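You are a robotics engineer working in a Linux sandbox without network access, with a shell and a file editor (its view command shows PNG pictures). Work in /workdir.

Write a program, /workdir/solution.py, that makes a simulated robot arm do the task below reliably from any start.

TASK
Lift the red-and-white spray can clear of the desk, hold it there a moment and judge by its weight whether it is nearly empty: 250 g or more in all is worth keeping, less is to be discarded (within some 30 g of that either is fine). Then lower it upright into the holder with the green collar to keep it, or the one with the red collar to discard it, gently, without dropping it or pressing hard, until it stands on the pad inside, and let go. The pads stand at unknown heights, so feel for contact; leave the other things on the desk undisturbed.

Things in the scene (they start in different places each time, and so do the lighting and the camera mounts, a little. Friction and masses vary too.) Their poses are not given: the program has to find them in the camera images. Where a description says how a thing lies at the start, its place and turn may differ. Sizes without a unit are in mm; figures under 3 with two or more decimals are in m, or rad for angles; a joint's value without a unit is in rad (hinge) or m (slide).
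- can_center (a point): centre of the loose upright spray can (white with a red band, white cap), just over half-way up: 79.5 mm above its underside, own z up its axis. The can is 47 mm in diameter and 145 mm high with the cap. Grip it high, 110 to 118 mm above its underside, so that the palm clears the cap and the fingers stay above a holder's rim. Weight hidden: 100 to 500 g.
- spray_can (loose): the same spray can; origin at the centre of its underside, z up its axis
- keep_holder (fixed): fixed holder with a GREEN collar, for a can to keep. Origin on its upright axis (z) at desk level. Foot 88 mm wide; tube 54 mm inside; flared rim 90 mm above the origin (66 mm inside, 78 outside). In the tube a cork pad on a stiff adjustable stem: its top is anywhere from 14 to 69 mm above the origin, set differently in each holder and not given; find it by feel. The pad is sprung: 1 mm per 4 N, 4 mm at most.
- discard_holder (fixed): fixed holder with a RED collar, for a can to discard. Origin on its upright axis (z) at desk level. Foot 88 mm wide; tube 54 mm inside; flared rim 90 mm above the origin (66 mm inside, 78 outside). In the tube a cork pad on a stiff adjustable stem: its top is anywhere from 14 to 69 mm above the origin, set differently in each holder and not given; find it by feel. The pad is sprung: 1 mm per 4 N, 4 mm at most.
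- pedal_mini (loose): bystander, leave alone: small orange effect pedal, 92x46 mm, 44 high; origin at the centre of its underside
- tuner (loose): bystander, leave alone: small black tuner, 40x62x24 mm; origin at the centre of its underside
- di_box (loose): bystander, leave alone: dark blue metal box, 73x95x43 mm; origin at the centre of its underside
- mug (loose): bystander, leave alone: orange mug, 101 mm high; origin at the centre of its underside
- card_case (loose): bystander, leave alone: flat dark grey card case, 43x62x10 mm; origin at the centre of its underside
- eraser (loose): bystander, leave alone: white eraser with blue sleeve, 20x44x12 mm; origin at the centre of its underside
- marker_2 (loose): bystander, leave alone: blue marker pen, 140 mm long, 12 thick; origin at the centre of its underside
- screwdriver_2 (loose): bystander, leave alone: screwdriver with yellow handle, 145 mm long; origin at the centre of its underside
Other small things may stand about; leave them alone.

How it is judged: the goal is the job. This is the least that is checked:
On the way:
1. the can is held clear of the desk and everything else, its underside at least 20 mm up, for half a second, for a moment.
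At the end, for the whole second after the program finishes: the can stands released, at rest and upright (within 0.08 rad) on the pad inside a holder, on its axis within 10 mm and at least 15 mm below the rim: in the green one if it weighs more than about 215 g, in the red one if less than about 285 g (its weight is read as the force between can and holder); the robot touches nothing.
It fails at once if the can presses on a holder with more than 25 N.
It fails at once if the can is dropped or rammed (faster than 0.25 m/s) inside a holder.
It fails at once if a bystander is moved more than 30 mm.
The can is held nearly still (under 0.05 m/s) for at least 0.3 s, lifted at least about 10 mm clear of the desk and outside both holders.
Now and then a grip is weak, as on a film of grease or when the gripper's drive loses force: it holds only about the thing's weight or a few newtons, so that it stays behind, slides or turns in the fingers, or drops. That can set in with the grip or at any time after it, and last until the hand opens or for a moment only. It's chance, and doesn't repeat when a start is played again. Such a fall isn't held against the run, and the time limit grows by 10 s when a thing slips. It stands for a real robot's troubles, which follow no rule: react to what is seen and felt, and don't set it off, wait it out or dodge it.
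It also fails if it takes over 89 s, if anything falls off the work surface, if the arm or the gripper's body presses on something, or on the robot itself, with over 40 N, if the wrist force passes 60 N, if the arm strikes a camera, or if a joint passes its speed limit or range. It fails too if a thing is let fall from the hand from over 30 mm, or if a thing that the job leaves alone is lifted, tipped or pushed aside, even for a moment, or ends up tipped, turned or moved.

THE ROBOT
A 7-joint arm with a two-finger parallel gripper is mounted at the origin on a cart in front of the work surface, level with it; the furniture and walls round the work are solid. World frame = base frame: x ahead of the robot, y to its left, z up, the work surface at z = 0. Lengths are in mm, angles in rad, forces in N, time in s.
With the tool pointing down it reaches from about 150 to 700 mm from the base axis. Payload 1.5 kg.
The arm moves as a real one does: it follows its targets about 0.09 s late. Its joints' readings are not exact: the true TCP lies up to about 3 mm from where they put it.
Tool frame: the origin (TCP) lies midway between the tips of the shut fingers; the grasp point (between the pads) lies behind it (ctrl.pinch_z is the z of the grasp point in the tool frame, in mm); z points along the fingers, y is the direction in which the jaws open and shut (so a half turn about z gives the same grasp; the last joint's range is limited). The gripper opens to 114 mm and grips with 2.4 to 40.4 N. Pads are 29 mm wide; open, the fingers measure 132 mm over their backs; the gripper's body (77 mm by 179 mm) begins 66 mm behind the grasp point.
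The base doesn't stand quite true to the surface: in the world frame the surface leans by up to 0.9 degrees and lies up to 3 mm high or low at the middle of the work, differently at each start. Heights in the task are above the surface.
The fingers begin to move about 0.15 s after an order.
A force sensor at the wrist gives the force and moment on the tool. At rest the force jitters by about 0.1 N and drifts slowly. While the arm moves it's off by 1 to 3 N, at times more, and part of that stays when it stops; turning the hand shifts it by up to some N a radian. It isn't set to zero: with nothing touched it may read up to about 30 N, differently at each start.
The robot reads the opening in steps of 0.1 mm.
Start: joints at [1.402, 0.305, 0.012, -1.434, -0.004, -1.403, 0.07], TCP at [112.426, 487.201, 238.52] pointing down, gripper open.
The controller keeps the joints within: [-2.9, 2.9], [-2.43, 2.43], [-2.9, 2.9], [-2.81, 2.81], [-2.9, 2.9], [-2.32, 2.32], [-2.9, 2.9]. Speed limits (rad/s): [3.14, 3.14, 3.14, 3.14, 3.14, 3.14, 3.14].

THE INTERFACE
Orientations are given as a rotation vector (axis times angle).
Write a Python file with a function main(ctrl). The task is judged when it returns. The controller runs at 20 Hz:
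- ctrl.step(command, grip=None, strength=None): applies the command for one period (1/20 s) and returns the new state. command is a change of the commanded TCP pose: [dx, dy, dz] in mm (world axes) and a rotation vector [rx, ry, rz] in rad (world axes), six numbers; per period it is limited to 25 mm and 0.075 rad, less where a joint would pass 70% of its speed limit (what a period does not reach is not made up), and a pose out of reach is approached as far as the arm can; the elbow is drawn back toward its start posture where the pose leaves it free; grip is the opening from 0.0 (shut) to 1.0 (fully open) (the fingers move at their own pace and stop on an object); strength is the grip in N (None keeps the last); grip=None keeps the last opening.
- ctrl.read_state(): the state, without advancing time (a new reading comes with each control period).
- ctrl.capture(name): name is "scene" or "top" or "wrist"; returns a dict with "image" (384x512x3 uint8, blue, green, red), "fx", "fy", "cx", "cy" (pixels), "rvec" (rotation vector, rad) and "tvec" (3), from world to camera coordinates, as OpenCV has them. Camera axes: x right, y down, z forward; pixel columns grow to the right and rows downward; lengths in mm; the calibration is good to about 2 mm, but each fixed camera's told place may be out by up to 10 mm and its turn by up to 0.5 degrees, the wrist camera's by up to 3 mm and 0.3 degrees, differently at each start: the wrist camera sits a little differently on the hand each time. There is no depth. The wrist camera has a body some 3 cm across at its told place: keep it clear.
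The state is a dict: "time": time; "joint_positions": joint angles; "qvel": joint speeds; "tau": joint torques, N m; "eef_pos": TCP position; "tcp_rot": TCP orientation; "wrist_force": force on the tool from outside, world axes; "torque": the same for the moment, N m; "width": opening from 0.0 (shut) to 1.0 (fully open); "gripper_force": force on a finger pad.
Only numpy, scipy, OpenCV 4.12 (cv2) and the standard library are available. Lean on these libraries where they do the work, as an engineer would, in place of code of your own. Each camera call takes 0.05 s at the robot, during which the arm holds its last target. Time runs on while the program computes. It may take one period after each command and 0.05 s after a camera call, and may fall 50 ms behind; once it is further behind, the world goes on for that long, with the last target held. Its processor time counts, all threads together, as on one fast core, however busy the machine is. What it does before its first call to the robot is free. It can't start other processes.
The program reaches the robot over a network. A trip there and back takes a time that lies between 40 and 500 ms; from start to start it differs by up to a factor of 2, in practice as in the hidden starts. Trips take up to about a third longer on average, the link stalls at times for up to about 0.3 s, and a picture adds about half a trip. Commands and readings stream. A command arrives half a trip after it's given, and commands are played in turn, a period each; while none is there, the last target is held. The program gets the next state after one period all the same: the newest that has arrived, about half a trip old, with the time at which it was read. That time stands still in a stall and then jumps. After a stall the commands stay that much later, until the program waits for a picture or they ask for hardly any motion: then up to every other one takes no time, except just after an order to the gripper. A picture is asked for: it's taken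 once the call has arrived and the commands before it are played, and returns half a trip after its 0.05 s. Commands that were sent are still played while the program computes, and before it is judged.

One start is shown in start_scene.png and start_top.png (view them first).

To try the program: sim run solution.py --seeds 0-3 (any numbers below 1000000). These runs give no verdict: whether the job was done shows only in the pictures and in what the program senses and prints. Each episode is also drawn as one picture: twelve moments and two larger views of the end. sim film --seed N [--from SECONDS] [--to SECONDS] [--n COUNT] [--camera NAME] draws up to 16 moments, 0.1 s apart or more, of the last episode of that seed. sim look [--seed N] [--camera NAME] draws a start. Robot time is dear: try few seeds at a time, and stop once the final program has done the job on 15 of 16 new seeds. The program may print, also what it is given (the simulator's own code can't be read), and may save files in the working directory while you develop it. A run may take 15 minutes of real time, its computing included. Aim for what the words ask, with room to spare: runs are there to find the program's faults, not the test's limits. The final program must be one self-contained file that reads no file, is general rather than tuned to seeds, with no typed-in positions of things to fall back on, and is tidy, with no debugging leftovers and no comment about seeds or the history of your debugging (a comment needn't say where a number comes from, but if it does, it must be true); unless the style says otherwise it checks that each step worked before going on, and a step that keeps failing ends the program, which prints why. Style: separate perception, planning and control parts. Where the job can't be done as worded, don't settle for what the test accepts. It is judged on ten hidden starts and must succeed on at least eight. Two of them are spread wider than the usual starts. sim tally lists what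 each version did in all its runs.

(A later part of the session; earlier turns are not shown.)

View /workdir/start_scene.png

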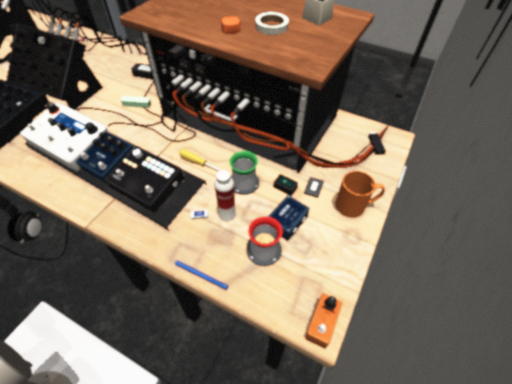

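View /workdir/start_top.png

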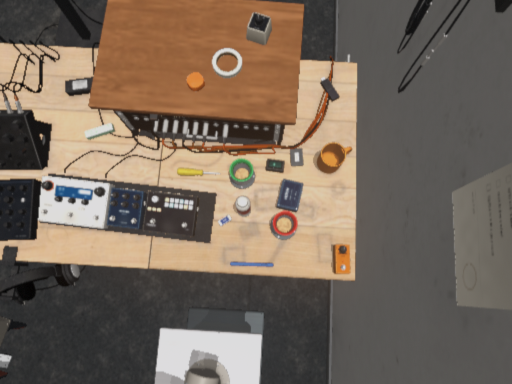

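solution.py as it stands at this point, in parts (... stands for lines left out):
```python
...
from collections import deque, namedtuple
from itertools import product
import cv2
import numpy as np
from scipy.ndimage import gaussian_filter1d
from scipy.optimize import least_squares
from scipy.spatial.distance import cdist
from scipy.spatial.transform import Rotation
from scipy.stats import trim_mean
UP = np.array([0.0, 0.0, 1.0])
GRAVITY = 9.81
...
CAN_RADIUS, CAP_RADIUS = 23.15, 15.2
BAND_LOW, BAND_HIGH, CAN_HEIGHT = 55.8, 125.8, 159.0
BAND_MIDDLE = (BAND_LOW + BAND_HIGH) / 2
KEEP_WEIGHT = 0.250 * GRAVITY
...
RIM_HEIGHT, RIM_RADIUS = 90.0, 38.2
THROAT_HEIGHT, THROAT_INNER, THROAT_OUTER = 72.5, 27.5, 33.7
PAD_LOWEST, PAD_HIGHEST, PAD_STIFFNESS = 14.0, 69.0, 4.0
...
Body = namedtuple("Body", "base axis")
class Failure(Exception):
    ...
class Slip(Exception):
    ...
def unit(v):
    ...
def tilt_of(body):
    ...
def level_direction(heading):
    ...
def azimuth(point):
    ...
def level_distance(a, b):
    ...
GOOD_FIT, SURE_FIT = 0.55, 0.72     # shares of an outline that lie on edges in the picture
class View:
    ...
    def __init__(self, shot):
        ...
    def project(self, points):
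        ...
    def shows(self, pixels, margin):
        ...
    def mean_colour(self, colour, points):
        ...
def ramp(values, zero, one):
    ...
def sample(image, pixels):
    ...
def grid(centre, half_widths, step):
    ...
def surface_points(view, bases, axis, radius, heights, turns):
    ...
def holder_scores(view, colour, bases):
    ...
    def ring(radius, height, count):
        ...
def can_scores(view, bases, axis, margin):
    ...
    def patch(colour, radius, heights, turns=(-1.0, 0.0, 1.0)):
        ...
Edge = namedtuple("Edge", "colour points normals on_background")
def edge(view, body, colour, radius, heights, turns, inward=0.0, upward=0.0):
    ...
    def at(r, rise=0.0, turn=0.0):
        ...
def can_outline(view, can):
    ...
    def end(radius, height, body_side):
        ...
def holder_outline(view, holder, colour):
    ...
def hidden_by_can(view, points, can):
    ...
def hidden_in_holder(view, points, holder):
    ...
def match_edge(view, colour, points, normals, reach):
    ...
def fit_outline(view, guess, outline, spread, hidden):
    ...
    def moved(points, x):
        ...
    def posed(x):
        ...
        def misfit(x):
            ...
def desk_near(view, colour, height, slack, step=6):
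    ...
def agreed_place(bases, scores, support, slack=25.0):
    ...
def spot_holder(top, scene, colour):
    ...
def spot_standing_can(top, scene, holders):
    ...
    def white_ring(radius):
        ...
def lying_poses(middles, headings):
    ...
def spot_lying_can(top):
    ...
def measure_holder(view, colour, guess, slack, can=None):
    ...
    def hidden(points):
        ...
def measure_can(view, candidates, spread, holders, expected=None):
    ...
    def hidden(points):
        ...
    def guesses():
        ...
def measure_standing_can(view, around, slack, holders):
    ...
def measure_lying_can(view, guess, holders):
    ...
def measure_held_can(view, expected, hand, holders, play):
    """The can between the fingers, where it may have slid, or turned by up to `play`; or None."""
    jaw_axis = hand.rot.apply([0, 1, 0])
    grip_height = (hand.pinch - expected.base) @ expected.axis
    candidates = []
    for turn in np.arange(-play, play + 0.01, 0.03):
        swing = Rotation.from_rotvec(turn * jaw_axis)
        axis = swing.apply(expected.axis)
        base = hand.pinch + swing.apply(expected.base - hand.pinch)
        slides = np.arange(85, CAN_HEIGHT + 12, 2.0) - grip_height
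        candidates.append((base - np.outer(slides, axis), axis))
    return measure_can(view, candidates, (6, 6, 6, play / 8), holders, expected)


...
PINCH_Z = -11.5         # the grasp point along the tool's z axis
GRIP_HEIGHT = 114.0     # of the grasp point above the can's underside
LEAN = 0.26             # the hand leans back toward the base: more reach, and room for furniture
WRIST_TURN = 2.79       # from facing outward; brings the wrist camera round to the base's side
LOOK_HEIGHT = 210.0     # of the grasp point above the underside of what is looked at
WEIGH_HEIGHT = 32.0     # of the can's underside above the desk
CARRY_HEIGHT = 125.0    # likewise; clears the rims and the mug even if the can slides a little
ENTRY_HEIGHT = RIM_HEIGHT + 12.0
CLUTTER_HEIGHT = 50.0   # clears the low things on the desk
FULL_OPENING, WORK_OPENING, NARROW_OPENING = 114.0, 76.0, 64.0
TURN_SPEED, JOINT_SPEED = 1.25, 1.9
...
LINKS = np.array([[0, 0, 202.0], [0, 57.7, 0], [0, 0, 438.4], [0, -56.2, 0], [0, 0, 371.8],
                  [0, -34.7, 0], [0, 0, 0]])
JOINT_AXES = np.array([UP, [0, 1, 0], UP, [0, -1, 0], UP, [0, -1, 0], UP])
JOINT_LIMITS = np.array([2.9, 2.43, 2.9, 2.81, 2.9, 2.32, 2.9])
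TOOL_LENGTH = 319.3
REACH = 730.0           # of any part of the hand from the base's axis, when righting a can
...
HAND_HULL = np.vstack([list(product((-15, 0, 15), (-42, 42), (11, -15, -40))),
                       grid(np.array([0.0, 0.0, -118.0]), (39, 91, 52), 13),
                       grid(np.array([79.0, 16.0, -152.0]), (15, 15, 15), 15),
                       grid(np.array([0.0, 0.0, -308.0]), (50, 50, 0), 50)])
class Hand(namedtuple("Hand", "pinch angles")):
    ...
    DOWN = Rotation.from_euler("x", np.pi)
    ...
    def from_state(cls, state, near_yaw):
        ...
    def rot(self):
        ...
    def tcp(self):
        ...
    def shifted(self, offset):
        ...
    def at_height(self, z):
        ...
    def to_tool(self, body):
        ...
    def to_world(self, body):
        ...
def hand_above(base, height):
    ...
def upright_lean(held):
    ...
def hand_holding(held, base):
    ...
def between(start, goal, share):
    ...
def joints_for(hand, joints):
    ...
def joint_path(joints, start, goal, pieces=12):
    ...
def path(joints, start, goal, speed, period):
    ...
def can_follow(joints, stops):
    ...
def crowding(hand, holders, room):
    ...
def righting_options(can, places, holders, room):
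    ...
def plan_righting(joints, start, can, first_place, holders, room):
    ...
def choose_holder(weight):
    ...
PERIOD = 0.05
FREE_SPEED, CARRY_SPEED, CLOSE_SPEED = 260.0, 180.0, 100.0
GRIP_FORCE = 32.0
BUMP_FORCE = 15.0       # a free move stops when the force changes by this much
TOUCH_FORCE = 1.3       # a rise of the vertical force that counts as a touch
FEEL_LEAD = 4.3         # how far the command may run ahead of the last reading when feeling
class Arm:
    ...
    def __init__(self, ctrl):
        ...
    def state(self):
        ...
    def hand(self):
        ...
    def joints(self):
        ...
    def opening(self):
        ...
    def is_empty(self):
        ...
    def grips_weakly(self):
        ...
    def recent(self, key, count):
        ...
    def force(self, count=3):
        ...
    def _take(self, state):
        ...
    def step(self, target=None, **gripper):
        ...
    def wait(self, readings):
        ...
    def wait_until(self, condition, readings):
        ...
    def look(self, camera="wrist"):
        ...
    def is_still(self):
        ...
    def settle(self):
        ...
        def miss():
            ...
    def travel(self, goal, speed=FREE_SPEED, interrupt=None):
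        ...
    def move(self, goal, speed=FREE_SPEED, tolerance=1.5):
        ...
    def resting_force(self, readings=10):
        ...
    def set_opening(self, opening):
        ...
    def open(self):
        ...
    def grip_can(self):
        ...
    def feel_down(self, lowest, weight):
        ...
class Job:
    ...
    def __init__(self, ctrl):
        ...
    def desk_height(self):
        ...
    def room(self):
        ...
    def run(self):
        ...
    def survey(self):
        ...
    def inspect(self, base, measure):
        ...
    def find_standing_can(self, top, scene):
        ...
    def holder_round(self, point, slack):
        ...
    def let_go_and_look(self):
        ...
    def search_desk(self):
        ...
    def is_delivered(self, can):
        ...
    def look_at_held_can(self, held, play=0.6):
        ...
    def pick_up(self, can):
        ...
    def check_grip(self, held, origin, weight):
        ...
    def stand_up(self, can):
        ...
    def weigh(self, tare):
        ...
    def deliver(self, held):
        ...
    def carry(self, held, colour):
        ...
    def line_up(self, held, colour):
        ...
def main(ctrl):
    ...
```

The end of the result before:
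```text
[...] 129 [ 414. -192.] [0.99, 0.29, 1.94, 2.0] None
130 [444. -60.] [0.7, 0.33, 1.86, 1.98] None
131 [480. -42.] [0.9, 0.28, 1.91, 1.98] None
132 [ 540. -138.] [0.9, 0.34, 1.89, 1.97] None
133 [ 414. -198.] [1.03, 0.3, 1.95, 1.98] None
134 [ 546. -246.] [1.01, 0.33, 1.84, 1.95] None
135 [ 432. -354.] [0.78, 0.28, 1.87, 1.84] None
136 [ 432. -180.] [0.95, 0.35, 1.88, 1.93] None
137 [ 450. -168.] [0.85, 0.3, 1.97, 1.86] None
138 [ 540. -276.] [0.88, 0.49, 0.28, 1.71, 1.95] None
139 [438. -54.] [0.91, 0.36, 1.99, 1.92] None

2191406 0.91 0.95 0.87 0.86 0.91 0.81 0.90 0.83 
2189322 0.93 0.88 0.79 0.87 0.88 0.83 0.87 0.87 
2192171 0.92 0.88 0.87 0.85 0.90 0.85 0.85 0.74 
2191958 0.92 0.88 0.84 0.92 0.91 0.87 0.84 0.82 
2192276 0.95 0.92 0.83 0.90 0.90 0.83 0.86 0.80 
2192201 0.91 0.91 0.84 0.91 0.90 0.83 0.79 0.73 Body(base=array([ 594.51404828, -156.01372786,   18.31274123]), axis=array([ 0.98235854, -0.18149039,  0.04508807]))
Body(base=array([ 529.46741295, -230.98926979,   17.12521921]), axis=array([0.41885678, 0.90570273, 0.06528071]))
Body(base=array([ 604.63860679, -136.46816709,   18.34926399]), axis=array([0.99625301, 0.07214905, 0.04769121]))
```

```bash
cd /workdir; sed -i 's/np.arange(85, CAN_HEIGHT + 12, 2.0)/np.arange(76, CAN_HEIGHT + 12, 2.0)/' solution.py; awk 'length>104' solution.py; python3 -m pyflakes solution.py 2>&1 | head -3; sed -n '1,75p' solution.py; sed -n '/# ---- handling the can/,$p' solution.py; sim run solution.py --seeds 5000-5007
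```

```text
            can = self.inspect(base, lambda view: measure_standing_can(view, base, (36, 36, 0), holders))
"""Weigh a spray can in the hand and stand it in the keep or the discard holder.

Lengths are in mm, forces in N, angles in rad and times in s.
"""
from collections import deque, namedtuple
from itertools import product

import cv2
import numpy as np
from scipy.ndimage import gaussian_filter1d
from scipy.optimize import least_squares
from scipy.spatial.distance import cdist
from scipy.spatial.transform import Rotation
from scipy.stats import trim_mean

UP = np.array([0.0, 0.0, 1.0])
GRAVITY = 9.81

# The can as measured in wrist pictures; heights are above its underside.
CAN_RADIUS, CAP_RADIUS = 23.15, 15.2
BAND_LOW, BAND_HIGH, CAN_HEIGHT = 55.8, 125.8, 159.0
BAND_MIDDLE = (BAND_LOW + BAND_HIGH) / 2
KEEP_WEIGHT = 0.250 * GRAVITY

# The holders; heights are above the desk. The collar flares from the throat to the rim.
RIM_HEIGHT, RIM_RADIUS = 90.0, 38.2
THROAT_HEIGHT, THROAT_INNER, THROAT_OUTER = 72.5, 27.5, 33.7
PAD_LOWEST, PAD_HIGHEST, PAD_STIFFNESS = 14.0, 69.0, 4.0

# A can or a holder: the centre of its underside and the unit vector up its axis.
Body = namedtuple("Body", "base axis")


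class Failure(Exception):
    """The job can't go on; the message says why."""


class Slip(Exception):
    """The can is no longer in the hand and has to be picked up again."""


def unit(v):
    return v / np.linalg.norm(v, axis=-1, keepdims=True)


def tilt_of(body):
    return float(np.arccos(np.clip(body.axis[2], -1.0, 1.0)))


def level_direction(heading):
    return np.array([np.cos(heading), np.sin(heading), 0.0])


def azimuth(point):
    return np.arctan2(point[1], point[0])


def level_distance(a, b):
    return float(np.linalg.norm(a[:2] - b[:2]))


# ================================================================== perception

GOOD_FIT, SURE_FIT = 0.55, 0.72     # shares of an outline that lie on edges in the picture


class View:
    """A calibrated picture, with maps of how red, green and white each pixel is."""

    def __init__(self, shot):
        self.rot = Rotation.from_rotvec(np.ravel(shot["rvec"])).as_matrix()
        self.shift = np.ravel(shot["tvec"]).astype(float)
        self.focal = np.array([shot["fx"], shot["fy"]])
        self.centre = np.array([shot["cx"], shot["cy"]])
        self.eye = -self.rot.T @ self.shift
    # ---- handling the can

    def pick_up(self, can):
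        """Grip and lift the standing can, weighing it if need be; returns its pose in the hand."""
        arm, tares = self.arm, []
        arm.set_opening(WORK_OPENING)
        for height in (CAN_HEIGHT + 30, CAN_HEIGHT - 10, GRIP_HEIGHT):
            if self.weight is None:
                arm.move(hand_above(can.base, height), CLOSE_SPEED)
                tares.append(arm.resting_force(8)[2])
            elif height > CAN_HEIGHT:
                arm.travel(hand_above(can.base, height))
        arm.move(hand_above(can.base, GRIP_HEIGHT), CLOSE_SPEED)
        arm.grip_can()
        held = arm.hand.to_tool(can)
        if tares:
            arm.move(arm.target.shifted(WEIGH_HEIGHT * UP), CLOSE_SPEED)
            weight = self.weigh(np.mean(tares))
            held = self.check_grip(held, can, weight)
            self.weight = weight
            print(f"The can weighs {1000 * weight / GRAVITY:.0f} g.")
        rise = self.desk_height + CARRY_HEIGHT - arm.target.to_world(held).base[2]
        arm.move(arm.target.shifted(rise * UP), CARRY_SPEED)
        return self.check_grip(held, can, self.weight)

    def check_grip(self, held, origin, weight):
        """The lifted can's pose in the hand. If the grip gives way, the can is put back."""
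        arm = self.arm
        _, seen = self.look_at_held_can(held)
        if seen and not arm.grips_weakly:
            if np.linalg.norm(seen.base - arm.hand.to_world(held).base) < 6:
                return arm.hand.to_tool(seen)
        if not arm.is_empty and (seen is None or seen.base[2] > origin.base[2] + 4):
            clear = origin.base[2] + CAN_HEIGHT + 3     # however far the can has slid
            arm.travel(arm.target.at_height(min(arm.target.pinch[2], clear)), CARRY_SPEED)
            arm.settle()
            arm.feel_down(origin.base[2] + GRIP_HEIGHT - 5, max(weight, 0.0))
        raise Slip("the grip gave way as the can was lifted")

    def stand_up(self, can):
        """Pick up the fallen can and stand it on the desk."""
        arm = self.arm
        grip, stand = plan_righting(arm.joints, arm.target, can, self.can_place,
                                    self.holders.values(), self.room)
        high = self.desk_height + CARRY_HEIGHT + GRIP_HEIGHT
        arm.set_opening(NARROW_OPENING)
        arm.travel(grip.at_height(arm.target.pinch[2]))
        arm.move(grip.shifted(45 * UP), CARRY_SPEED, tolerance=4)
        before = arm.force()
        if not arm.travel(grip, 30, interrupt=lambda: np.linalg.norm(arm.force() - before) > 4):
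            arm.travel(grip.at_height(high), CLOSE_SPEED)
            raise Failure("something is in the way of gripping the fallen can")
        arm.settle()
        arm.grip_can()

        for stop in (grip.at_height(high), stand.at_height(high), stand.shifted(16 * UP)):
            if not arm.travel(stop, CARRY_SPEED, interrupt=lambda: arm.is_empty):
                raise Slip("the can slid out of the fingers as it was stood up")
        arm.settle()
        if not arm.feel_down(stand.pinch[2] - 15, self.weight or 0.0):
            raise Slip("the desk wasn't felt under the can")

    def weigh(self, tare):
        """The held weight. Each move leaves another small offset, so a close call is repeated."""
        weights = [tare - self.arm.resting_force(14)[2]]
        for rise in (8.0, -8.0):
            if abs(np.mean(weights) - KEEP_WEIGHT) > 0.5:
                break
            self.arm.move(self.arm.target.shifted(rise * UP))
            weights.append(tare - self.arm.resting_force()[2])
        return float(np.mean(weights))

    def deliver(self, held):
        """Carry the can to its holder and lower it until the pad bears it."""
        arm, colour = self.arm, choose_holder(self.weight)
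        for _ in range(3):
            held = self.line_up(held, colour)
            lowest = hand_holding(held, self.holders[colour].base + (PAD_LOWEST - 8) * UP)
            borne = arm.feel_down(lowest.pinch[2], self.weight)
            if arm.is_empty:
                raise Slip("the can slid out of the fingers at the holder")
            expected = arm.hand.to_world(held)
            can = self.look_at_held_can(held, play=0.03)[1] or expected
            pushed_up = can.base[2] > expected.base[2] + 5      # the pad, through a weak grip
            if (borne or pushed_up) and self.is_delivered(can):
                return
            held = arm.hand.to_tool(can)
            print("The can is not on the pad; lifting it to try again.")
        raise Failure("the can doesn't go down onto the pad")

    def carry(self, held, colour):
        """Bring the can upright over a holder, at carrying height."""
        arm, base = self.arm, self.holders[colour].base + CARRY_HEIGHT * UP
        rise = base[2] - arm.target.to_world(held).base[2]
        stops = [arm.target.shifted(rise * UP)] if rise > 8 else []
        for stop in stops + [hand_holding(held, base)]:
            if not arm.travel(stop, CARRY_SPEED, interrupt=lambda: arm.is_empty):
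                raise Slip("the can slid out of the fingers on the way")
        arm.settle()

    def line_up(self, held, colour):
        """Centre the can just above the holder's rim, measuring both in the same picture."""
        arm = self.arm
        for _ in range(4):
            self.carry(held, colour)
            view, can = self.look_at_held_can(held)
            if arm.is_empty:
                raise Slip("the can slid out of the fingers above the holder")
            if can is None:
                continue
            held = arm.hand.to_tool(can)
            holder = measure_holder(view, colour, self.holders[colour], 0, can)
            if holder and level_distance(holder.base, self.holders[colour].base) < 6:
                self.holders[colour] = holder
            entry = self.holders[colour].base + ENTRY_HEIGHT * UP
            if level_distance(can.base, entry) < 4 and tilt_of(can) < 0.05:
                entry[2] = min(entry[2], can.base[2])
                arm.move(hand_holding(held, entry), CLOSE_SPEED)
                return held
        raise Failure("the can can't be lined up with the holder")


def main(ctrl):
    cv2.setNumThreads(1)
    try:
        Job(ctrl).run()
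    except Failure as failure:
        print(f"Stopped: {failure}.")
seed 5000: ran (39.33 s)
  peaks (forces smoothed over 0.04 s; joint_speed as a share of its limit): {'wrist_N': 5.91, 'joint_speed': 0.27}
  printed:
    The can weighs 434 g.
    Done: the can stands in the green holder.
seed 5001: ran (41.92 s)
  peaks (forces smoothed over 0.04 s; joint_speed as a share of its limit): {'wrist_N': 6.69, 'joint_speed': 0.27}
  printed:
    The can weighs 302 g.
    Done: the can stands in the green holder.
seed 5002: ran (42.98 s)
  peaks (forces smoothed over 0.04 s; joint_speed as a share of its limit): {'wrist_N': 6.17, 'joint_speed': 0.26}
  printed:
    The can weighs 451 g.
    Done: the can stands in the green holder.
seed 5003: ran (52.53 s)
  peaks (forces smoothed over 0.04 s; joint_speed as a share of its limit): {'wrist_N': 6.93, 'joint_speed': 0.26}
  printed:
    The can weighs 245 g.
    Done: the can stands in the red holder.
seed 5004: ran (45.21 s)
  peaks (forces smoothed over 0.04 s; joint_speed as a share of its limit): {'wrist_N': 6.09, 'joint_speed': 0.25}
  printed:
    The can weighs 190 g.
    Done: the can stands in the red holder.
seed 5005: ran (47.69 s)
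  peaks (forces smoothed over 0.04 s; joint_speed as a share of its limit): {'wrist_N': 6.78, 'joint_speed': 0.26}
  printed:
    The can weighs 369 g.
    Done: the can stands in the green holder.
seed 5006: ran (48.24 s)
  peaks (forces smoothed over 0.04 s; joint_speed as a share of its limit): {'wrist_N': 6.31, 'joint_speed': 0.25}
  printed:
    The can weighs 193 g.
    Done: the can stands in the red holder.
seed 5007: ran (44.13 s)
  peaks (forces smoothed over 0.04 s; joint_speed as a share of its limit): {'wrist_N': 6.58, 'joint_speed': 0.26}
  printed:
    The can weighs 121 g.
    Done: the can stands in the red holder.
seed 5000 drawn, picture: /workdir/pics/film_39_5000.png
seed 5001 drawn, picture: /workdir/pics/film_39_5001.png
seed 5002 drawn, picture: /workdir/pics/film_39_5002.png
seed 5003 drawn, picture: /workdir/pics/film_39_5003.png
seed 5004 drawn, picture: /workdir/pics/film_39_5004.png
seed 5005 drawn, picture: /workdir/pics/film_39_5005.png
seed 5006 drawn, picture: /workdir/pics/film_39_5006.png
seed 5007 drawn, picture: /workdir/pics/film_39_5007.png
8 run
```

```bash
cd /workdir; sim run solution.py --seeds 5008-5015 | grep -v drawn; python3 -c "
import cv2,numpy as np,glob
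for n,r in (('m.png',range(5000,5008)),('m2.png',range(5008,5016))):
  t=[cv2.resize(cv2.imread(glob.glob(f'pics/film_*_{s}.png')[-1])[675:],(900,338)) for s in r]
  cv2.imwrite(n,np.vstack([np.hstack(t[i:i+2]) for i in range(0,8,2)]))"; sim tally | tail -25
```

View /workdir/m.png

View /workdir/m2.png

```text
seed 5008: ran (44.53 s)
  peaks (forces smoothed over 0.04 s; joint_speed as a share of its limit): {'wrist_N': 7.83, 'joint_speed': 0.25}
  printed:
    The can weighs 206 g.
    Done: the can stands in the red holder.
seed 5009: ran (49.2 s)
  peaks (forces smoothed over 0.04 s; joint_speed as a share of its limit): {'wrist_N': 7.74, 'joint_speed': 0.28}
  printed:
    The can weighs 213 g.
    Done: the can stands in the red holder.
seed 5010: ran (44.85 s)
  peaks (forces smoothed over 0.04 s; joint_speed as a share of its limit): {'wrist_N': 6.01, 'joint_speed': 0.25}
  printed:
    The can weighs 483 g.
    Done: the can stands in the green holder.
seed 5011: ran (43.68 s)
  peaks (forces smoothed over 0.04 s; joint_speed as a share of its limit): {'wrist_N': 5.95, 'joint_speed': 0.26}
  printed:
    The can weighs 343 g.
    Done: the can stands in the green holder.
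seed 5012: ran (46.17 s)
  peaks (forces smoothed over 0.04 s; joint_speed as a share of its limit): {'wrist_N': 6.0, 'joint_speed': 0.25}
  printed:
    The can weighs 237 g.
    Done: the can stands in the red holder.
seed 5013: ran (45.18 s)
  peaks (forces smoothed over 0.04 s; joint_speed as a share of its limit): {'wrist_N': 7.7, 'joint_speed': 0.26}
  printed:
    The can weighs 149 g.
    Done: the can stands in the red holder.
seed 5014: ran (39.05 s)
  peaks (forces smoothed over 0.04 s; joint_speed as a share of its limit): {'wrist_N': 6.14, 'joint_speed': 0.27}
  printed:
    The can weighs 513 g.
    Done: the can stands in the green holder.
seed 5015: ran (48.23 s)
  peaks (forces smoothed over 0.04 s; joint_speed as a share of its limit): {'wrist_N': 6.14, 'joint_speed': 0.26}
  printed:
    The can weighs 485 g.
    Done: the can stands in the green holder.
8 run
versions 1-3: 3 runs
version 4, dev.py: 3 runs, on seeds 1-3; peak wrist force 6 N, highest fall 0 mm, largest shift of a thing to be left alone 0 mm
version 5, dev.py: 8 runs, on seeds 110,116-117,120,123,126,135,138; peak wrist force 7 N, highest fall 0 mm, largest shift of a thing to be left alone 0 mm
version 6, devA.py: 1 runs, on seeds 3; peak wrist force 6 N, highest fall 0 mm, largest shift of a thing to be left alone 0 mm
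version 7, devB.py: 1 runs, on seeds 3; peak wrist force 6 N, highest fall 0 mm, largest shift of a thing to be left alone 0 mm
version 8, devC.py: 1 runs, on seeds 3; peak wrist force 6 N, highest fall 40 mm, largest shift of a thing to be left alone 25 mm
version 9, devD.py: 1 runs, on seeds 3; peak wrist force 6 N, highest fall 8 mm, largest shift of a thing to be left alone 0 mm
version 10, devC.py: 1 runs, on seeds 3; peak wrist force 6 N, highest fall 40 mm, largest shift of a thing to be left alone 141 mm
version 11, devC.py: 3 runs, on seeds 3,110,117; peak wrist force 6 N, highest fall 0 mm, largest shift of a thing to be left alone 0 mm
version 12, devC.py: 3 runs, on seeds 110,117,126; peak wrist force 6 N, highest fall 83 mm, largest shift of a thing to be left alone 61 mm
version 13, devC.py: 3 runs, on seeds 3,110,120; peak wrist force 3 N, highest fall 0 mm, largest shift of a thing to be left alone 0 mm
version 14, devC.py: 3 runs, on seeds 3,110,120; peak wrist force 7 N, highest fall 108 mm, largest shift of a thing to be left alone 26 mm
version 15, solution.py as it stands: 16 runs, on seeds 5000-5015; peak wrist force 8 N, highest fall 1 mm, largest shift of a thing to be left alone 0 mm
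```

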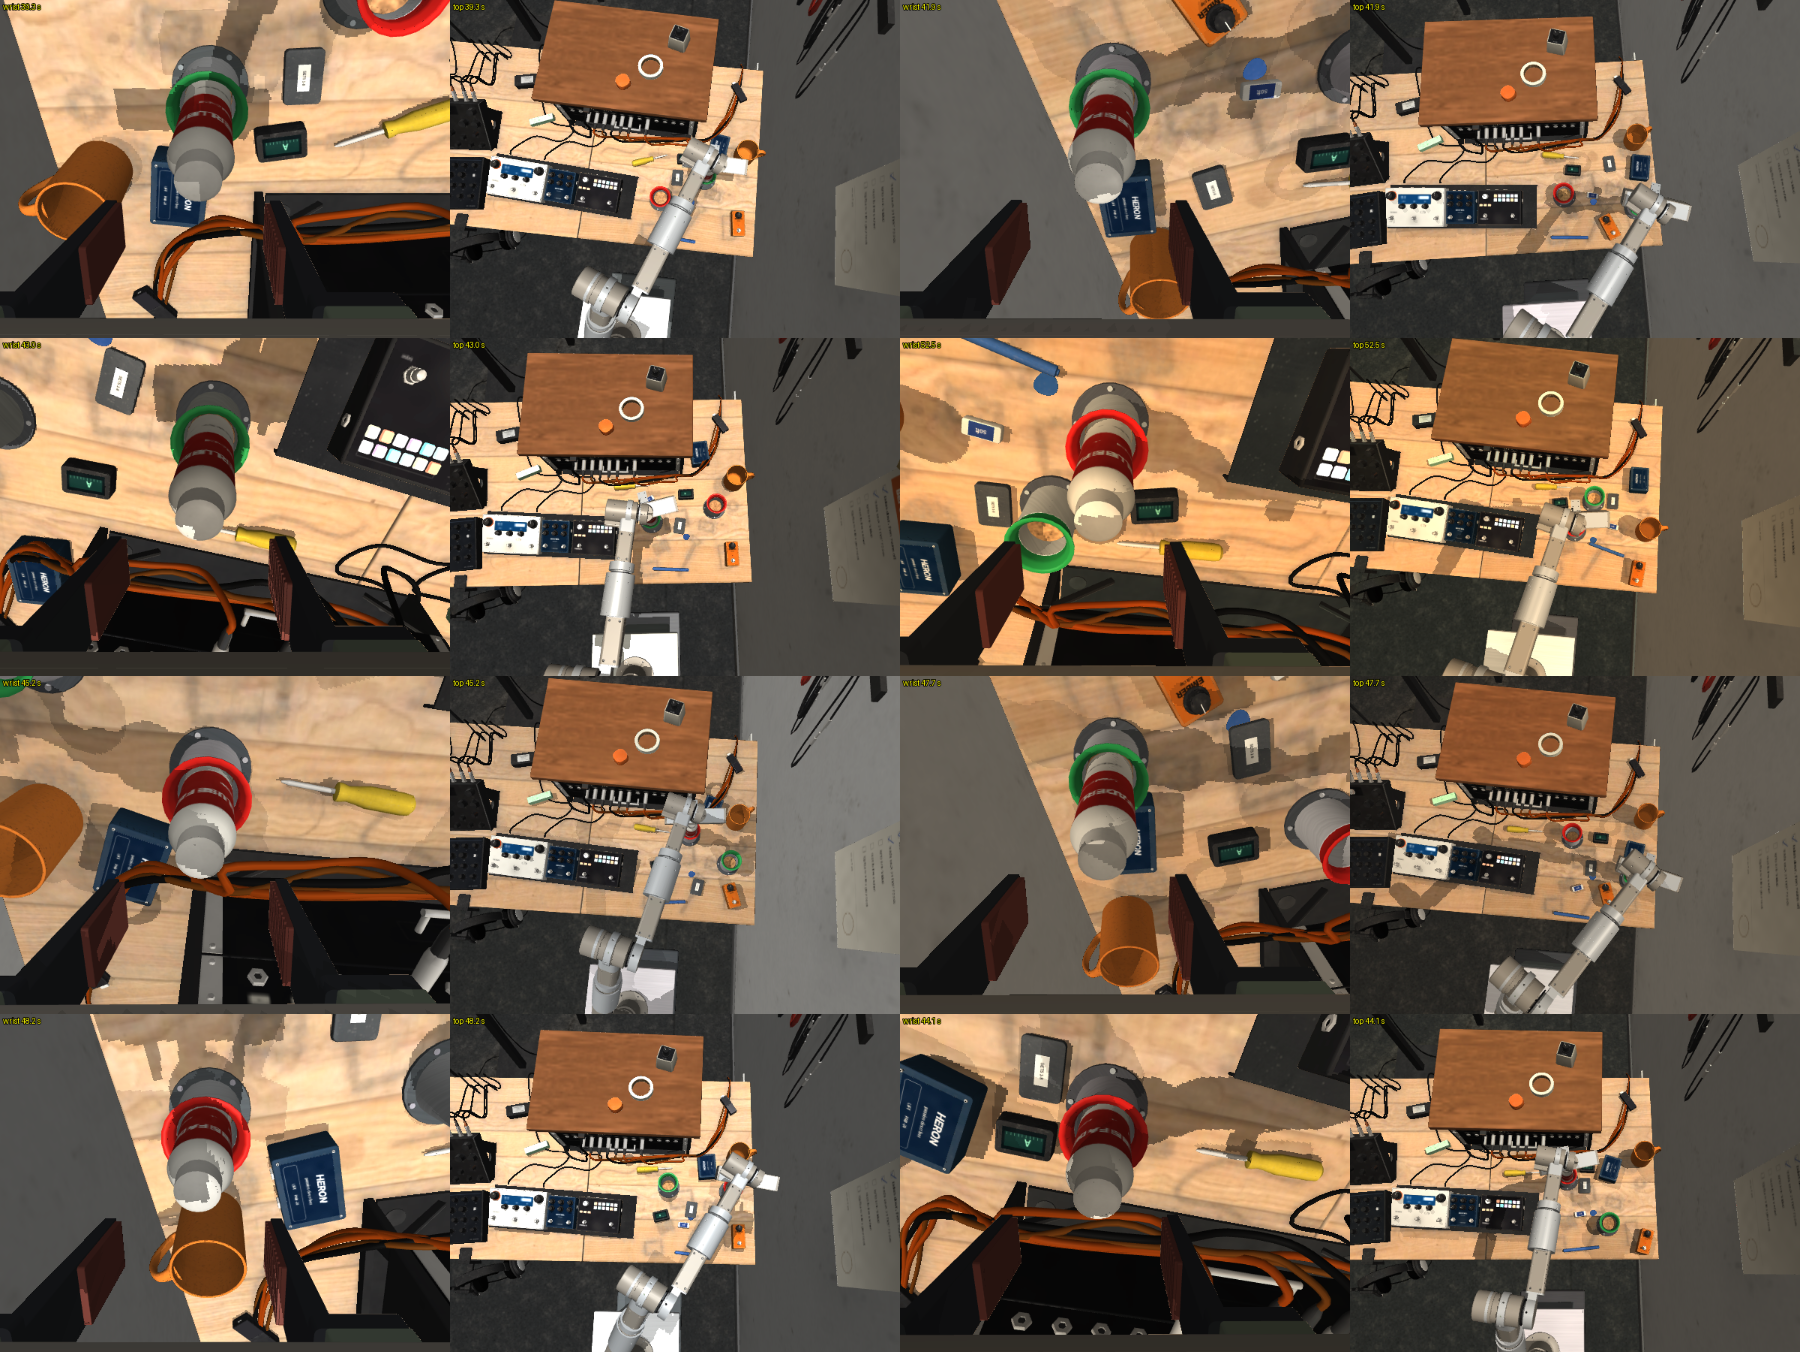

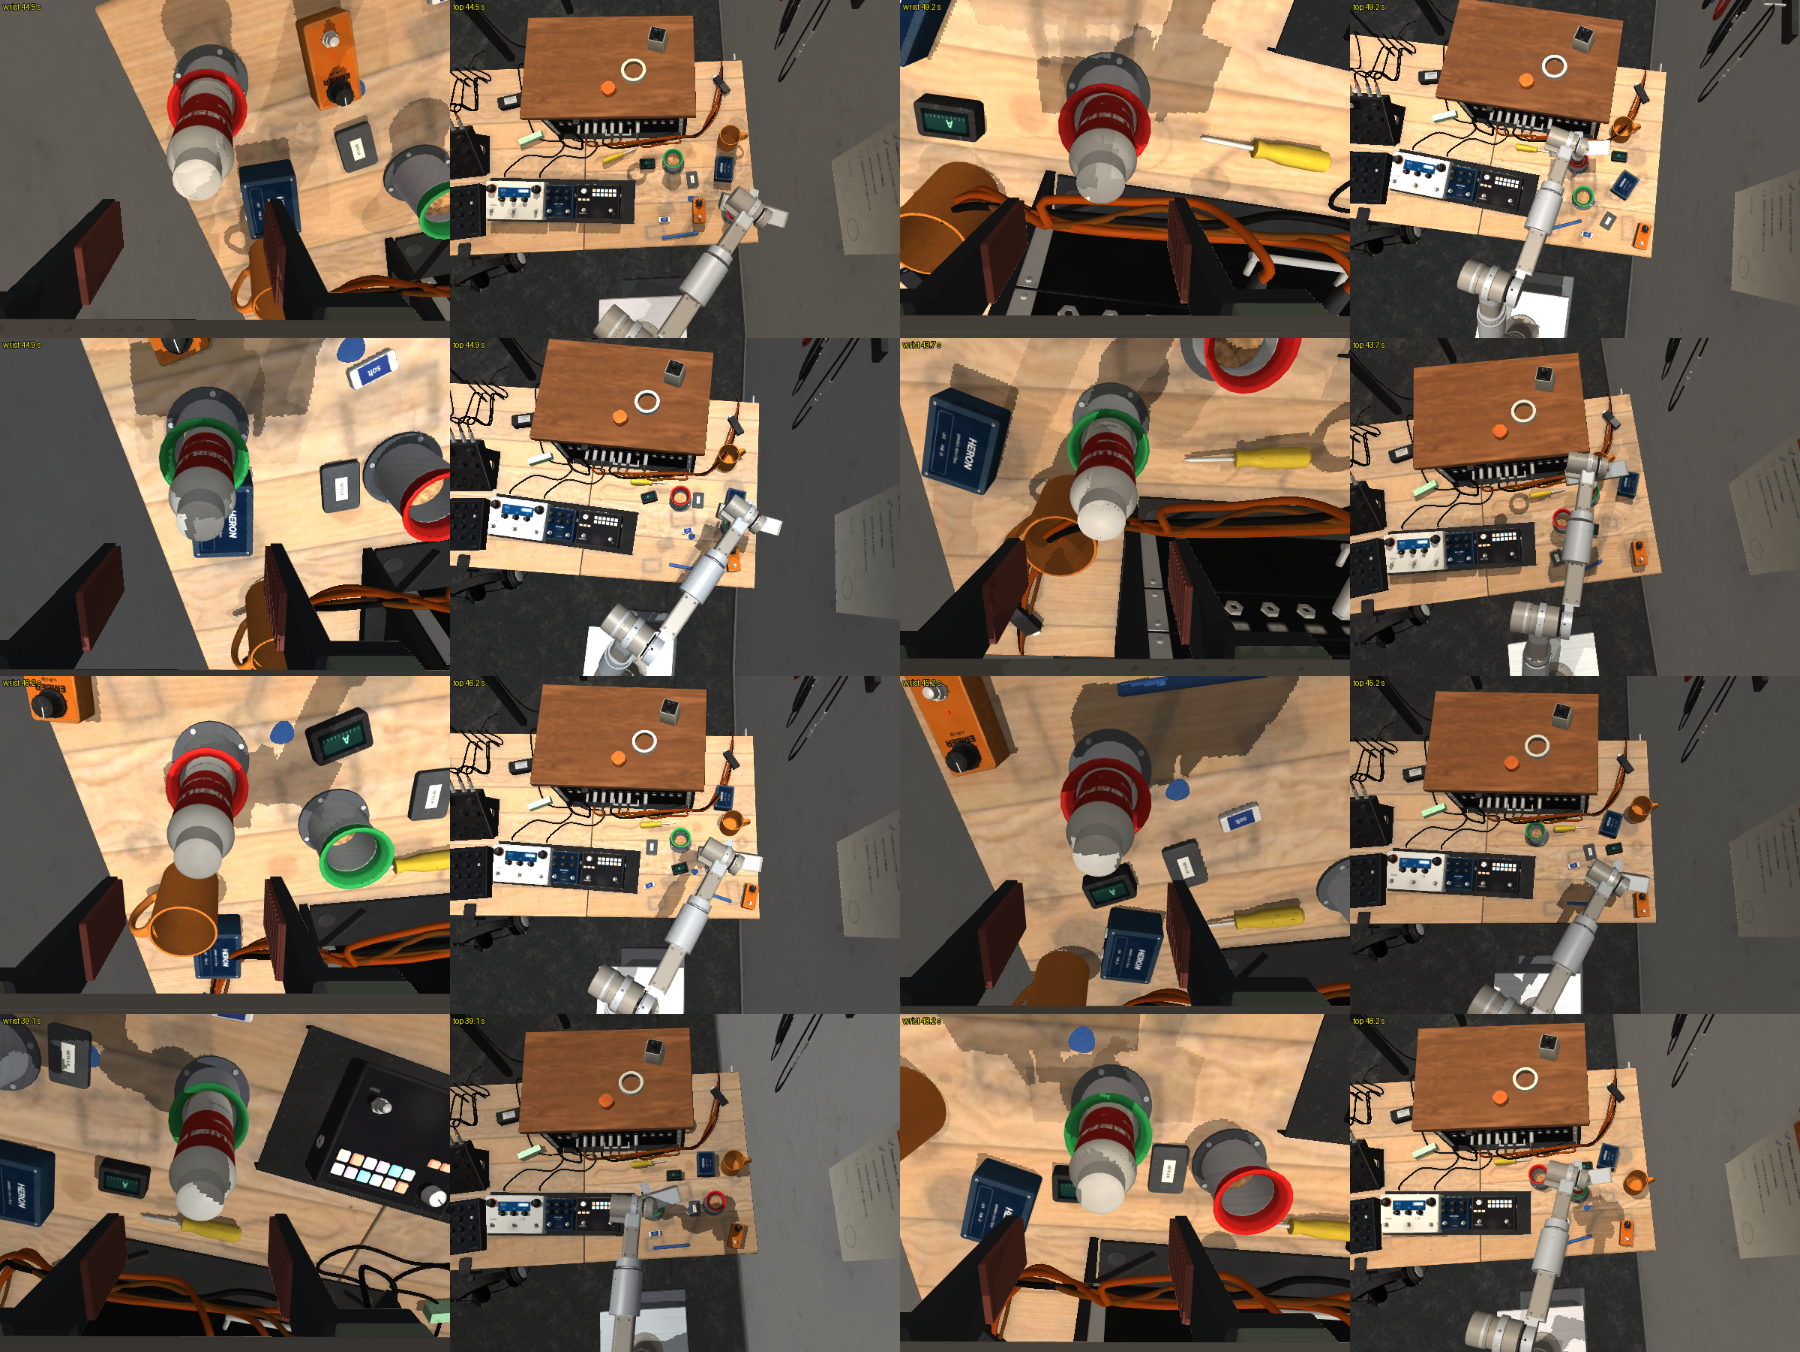

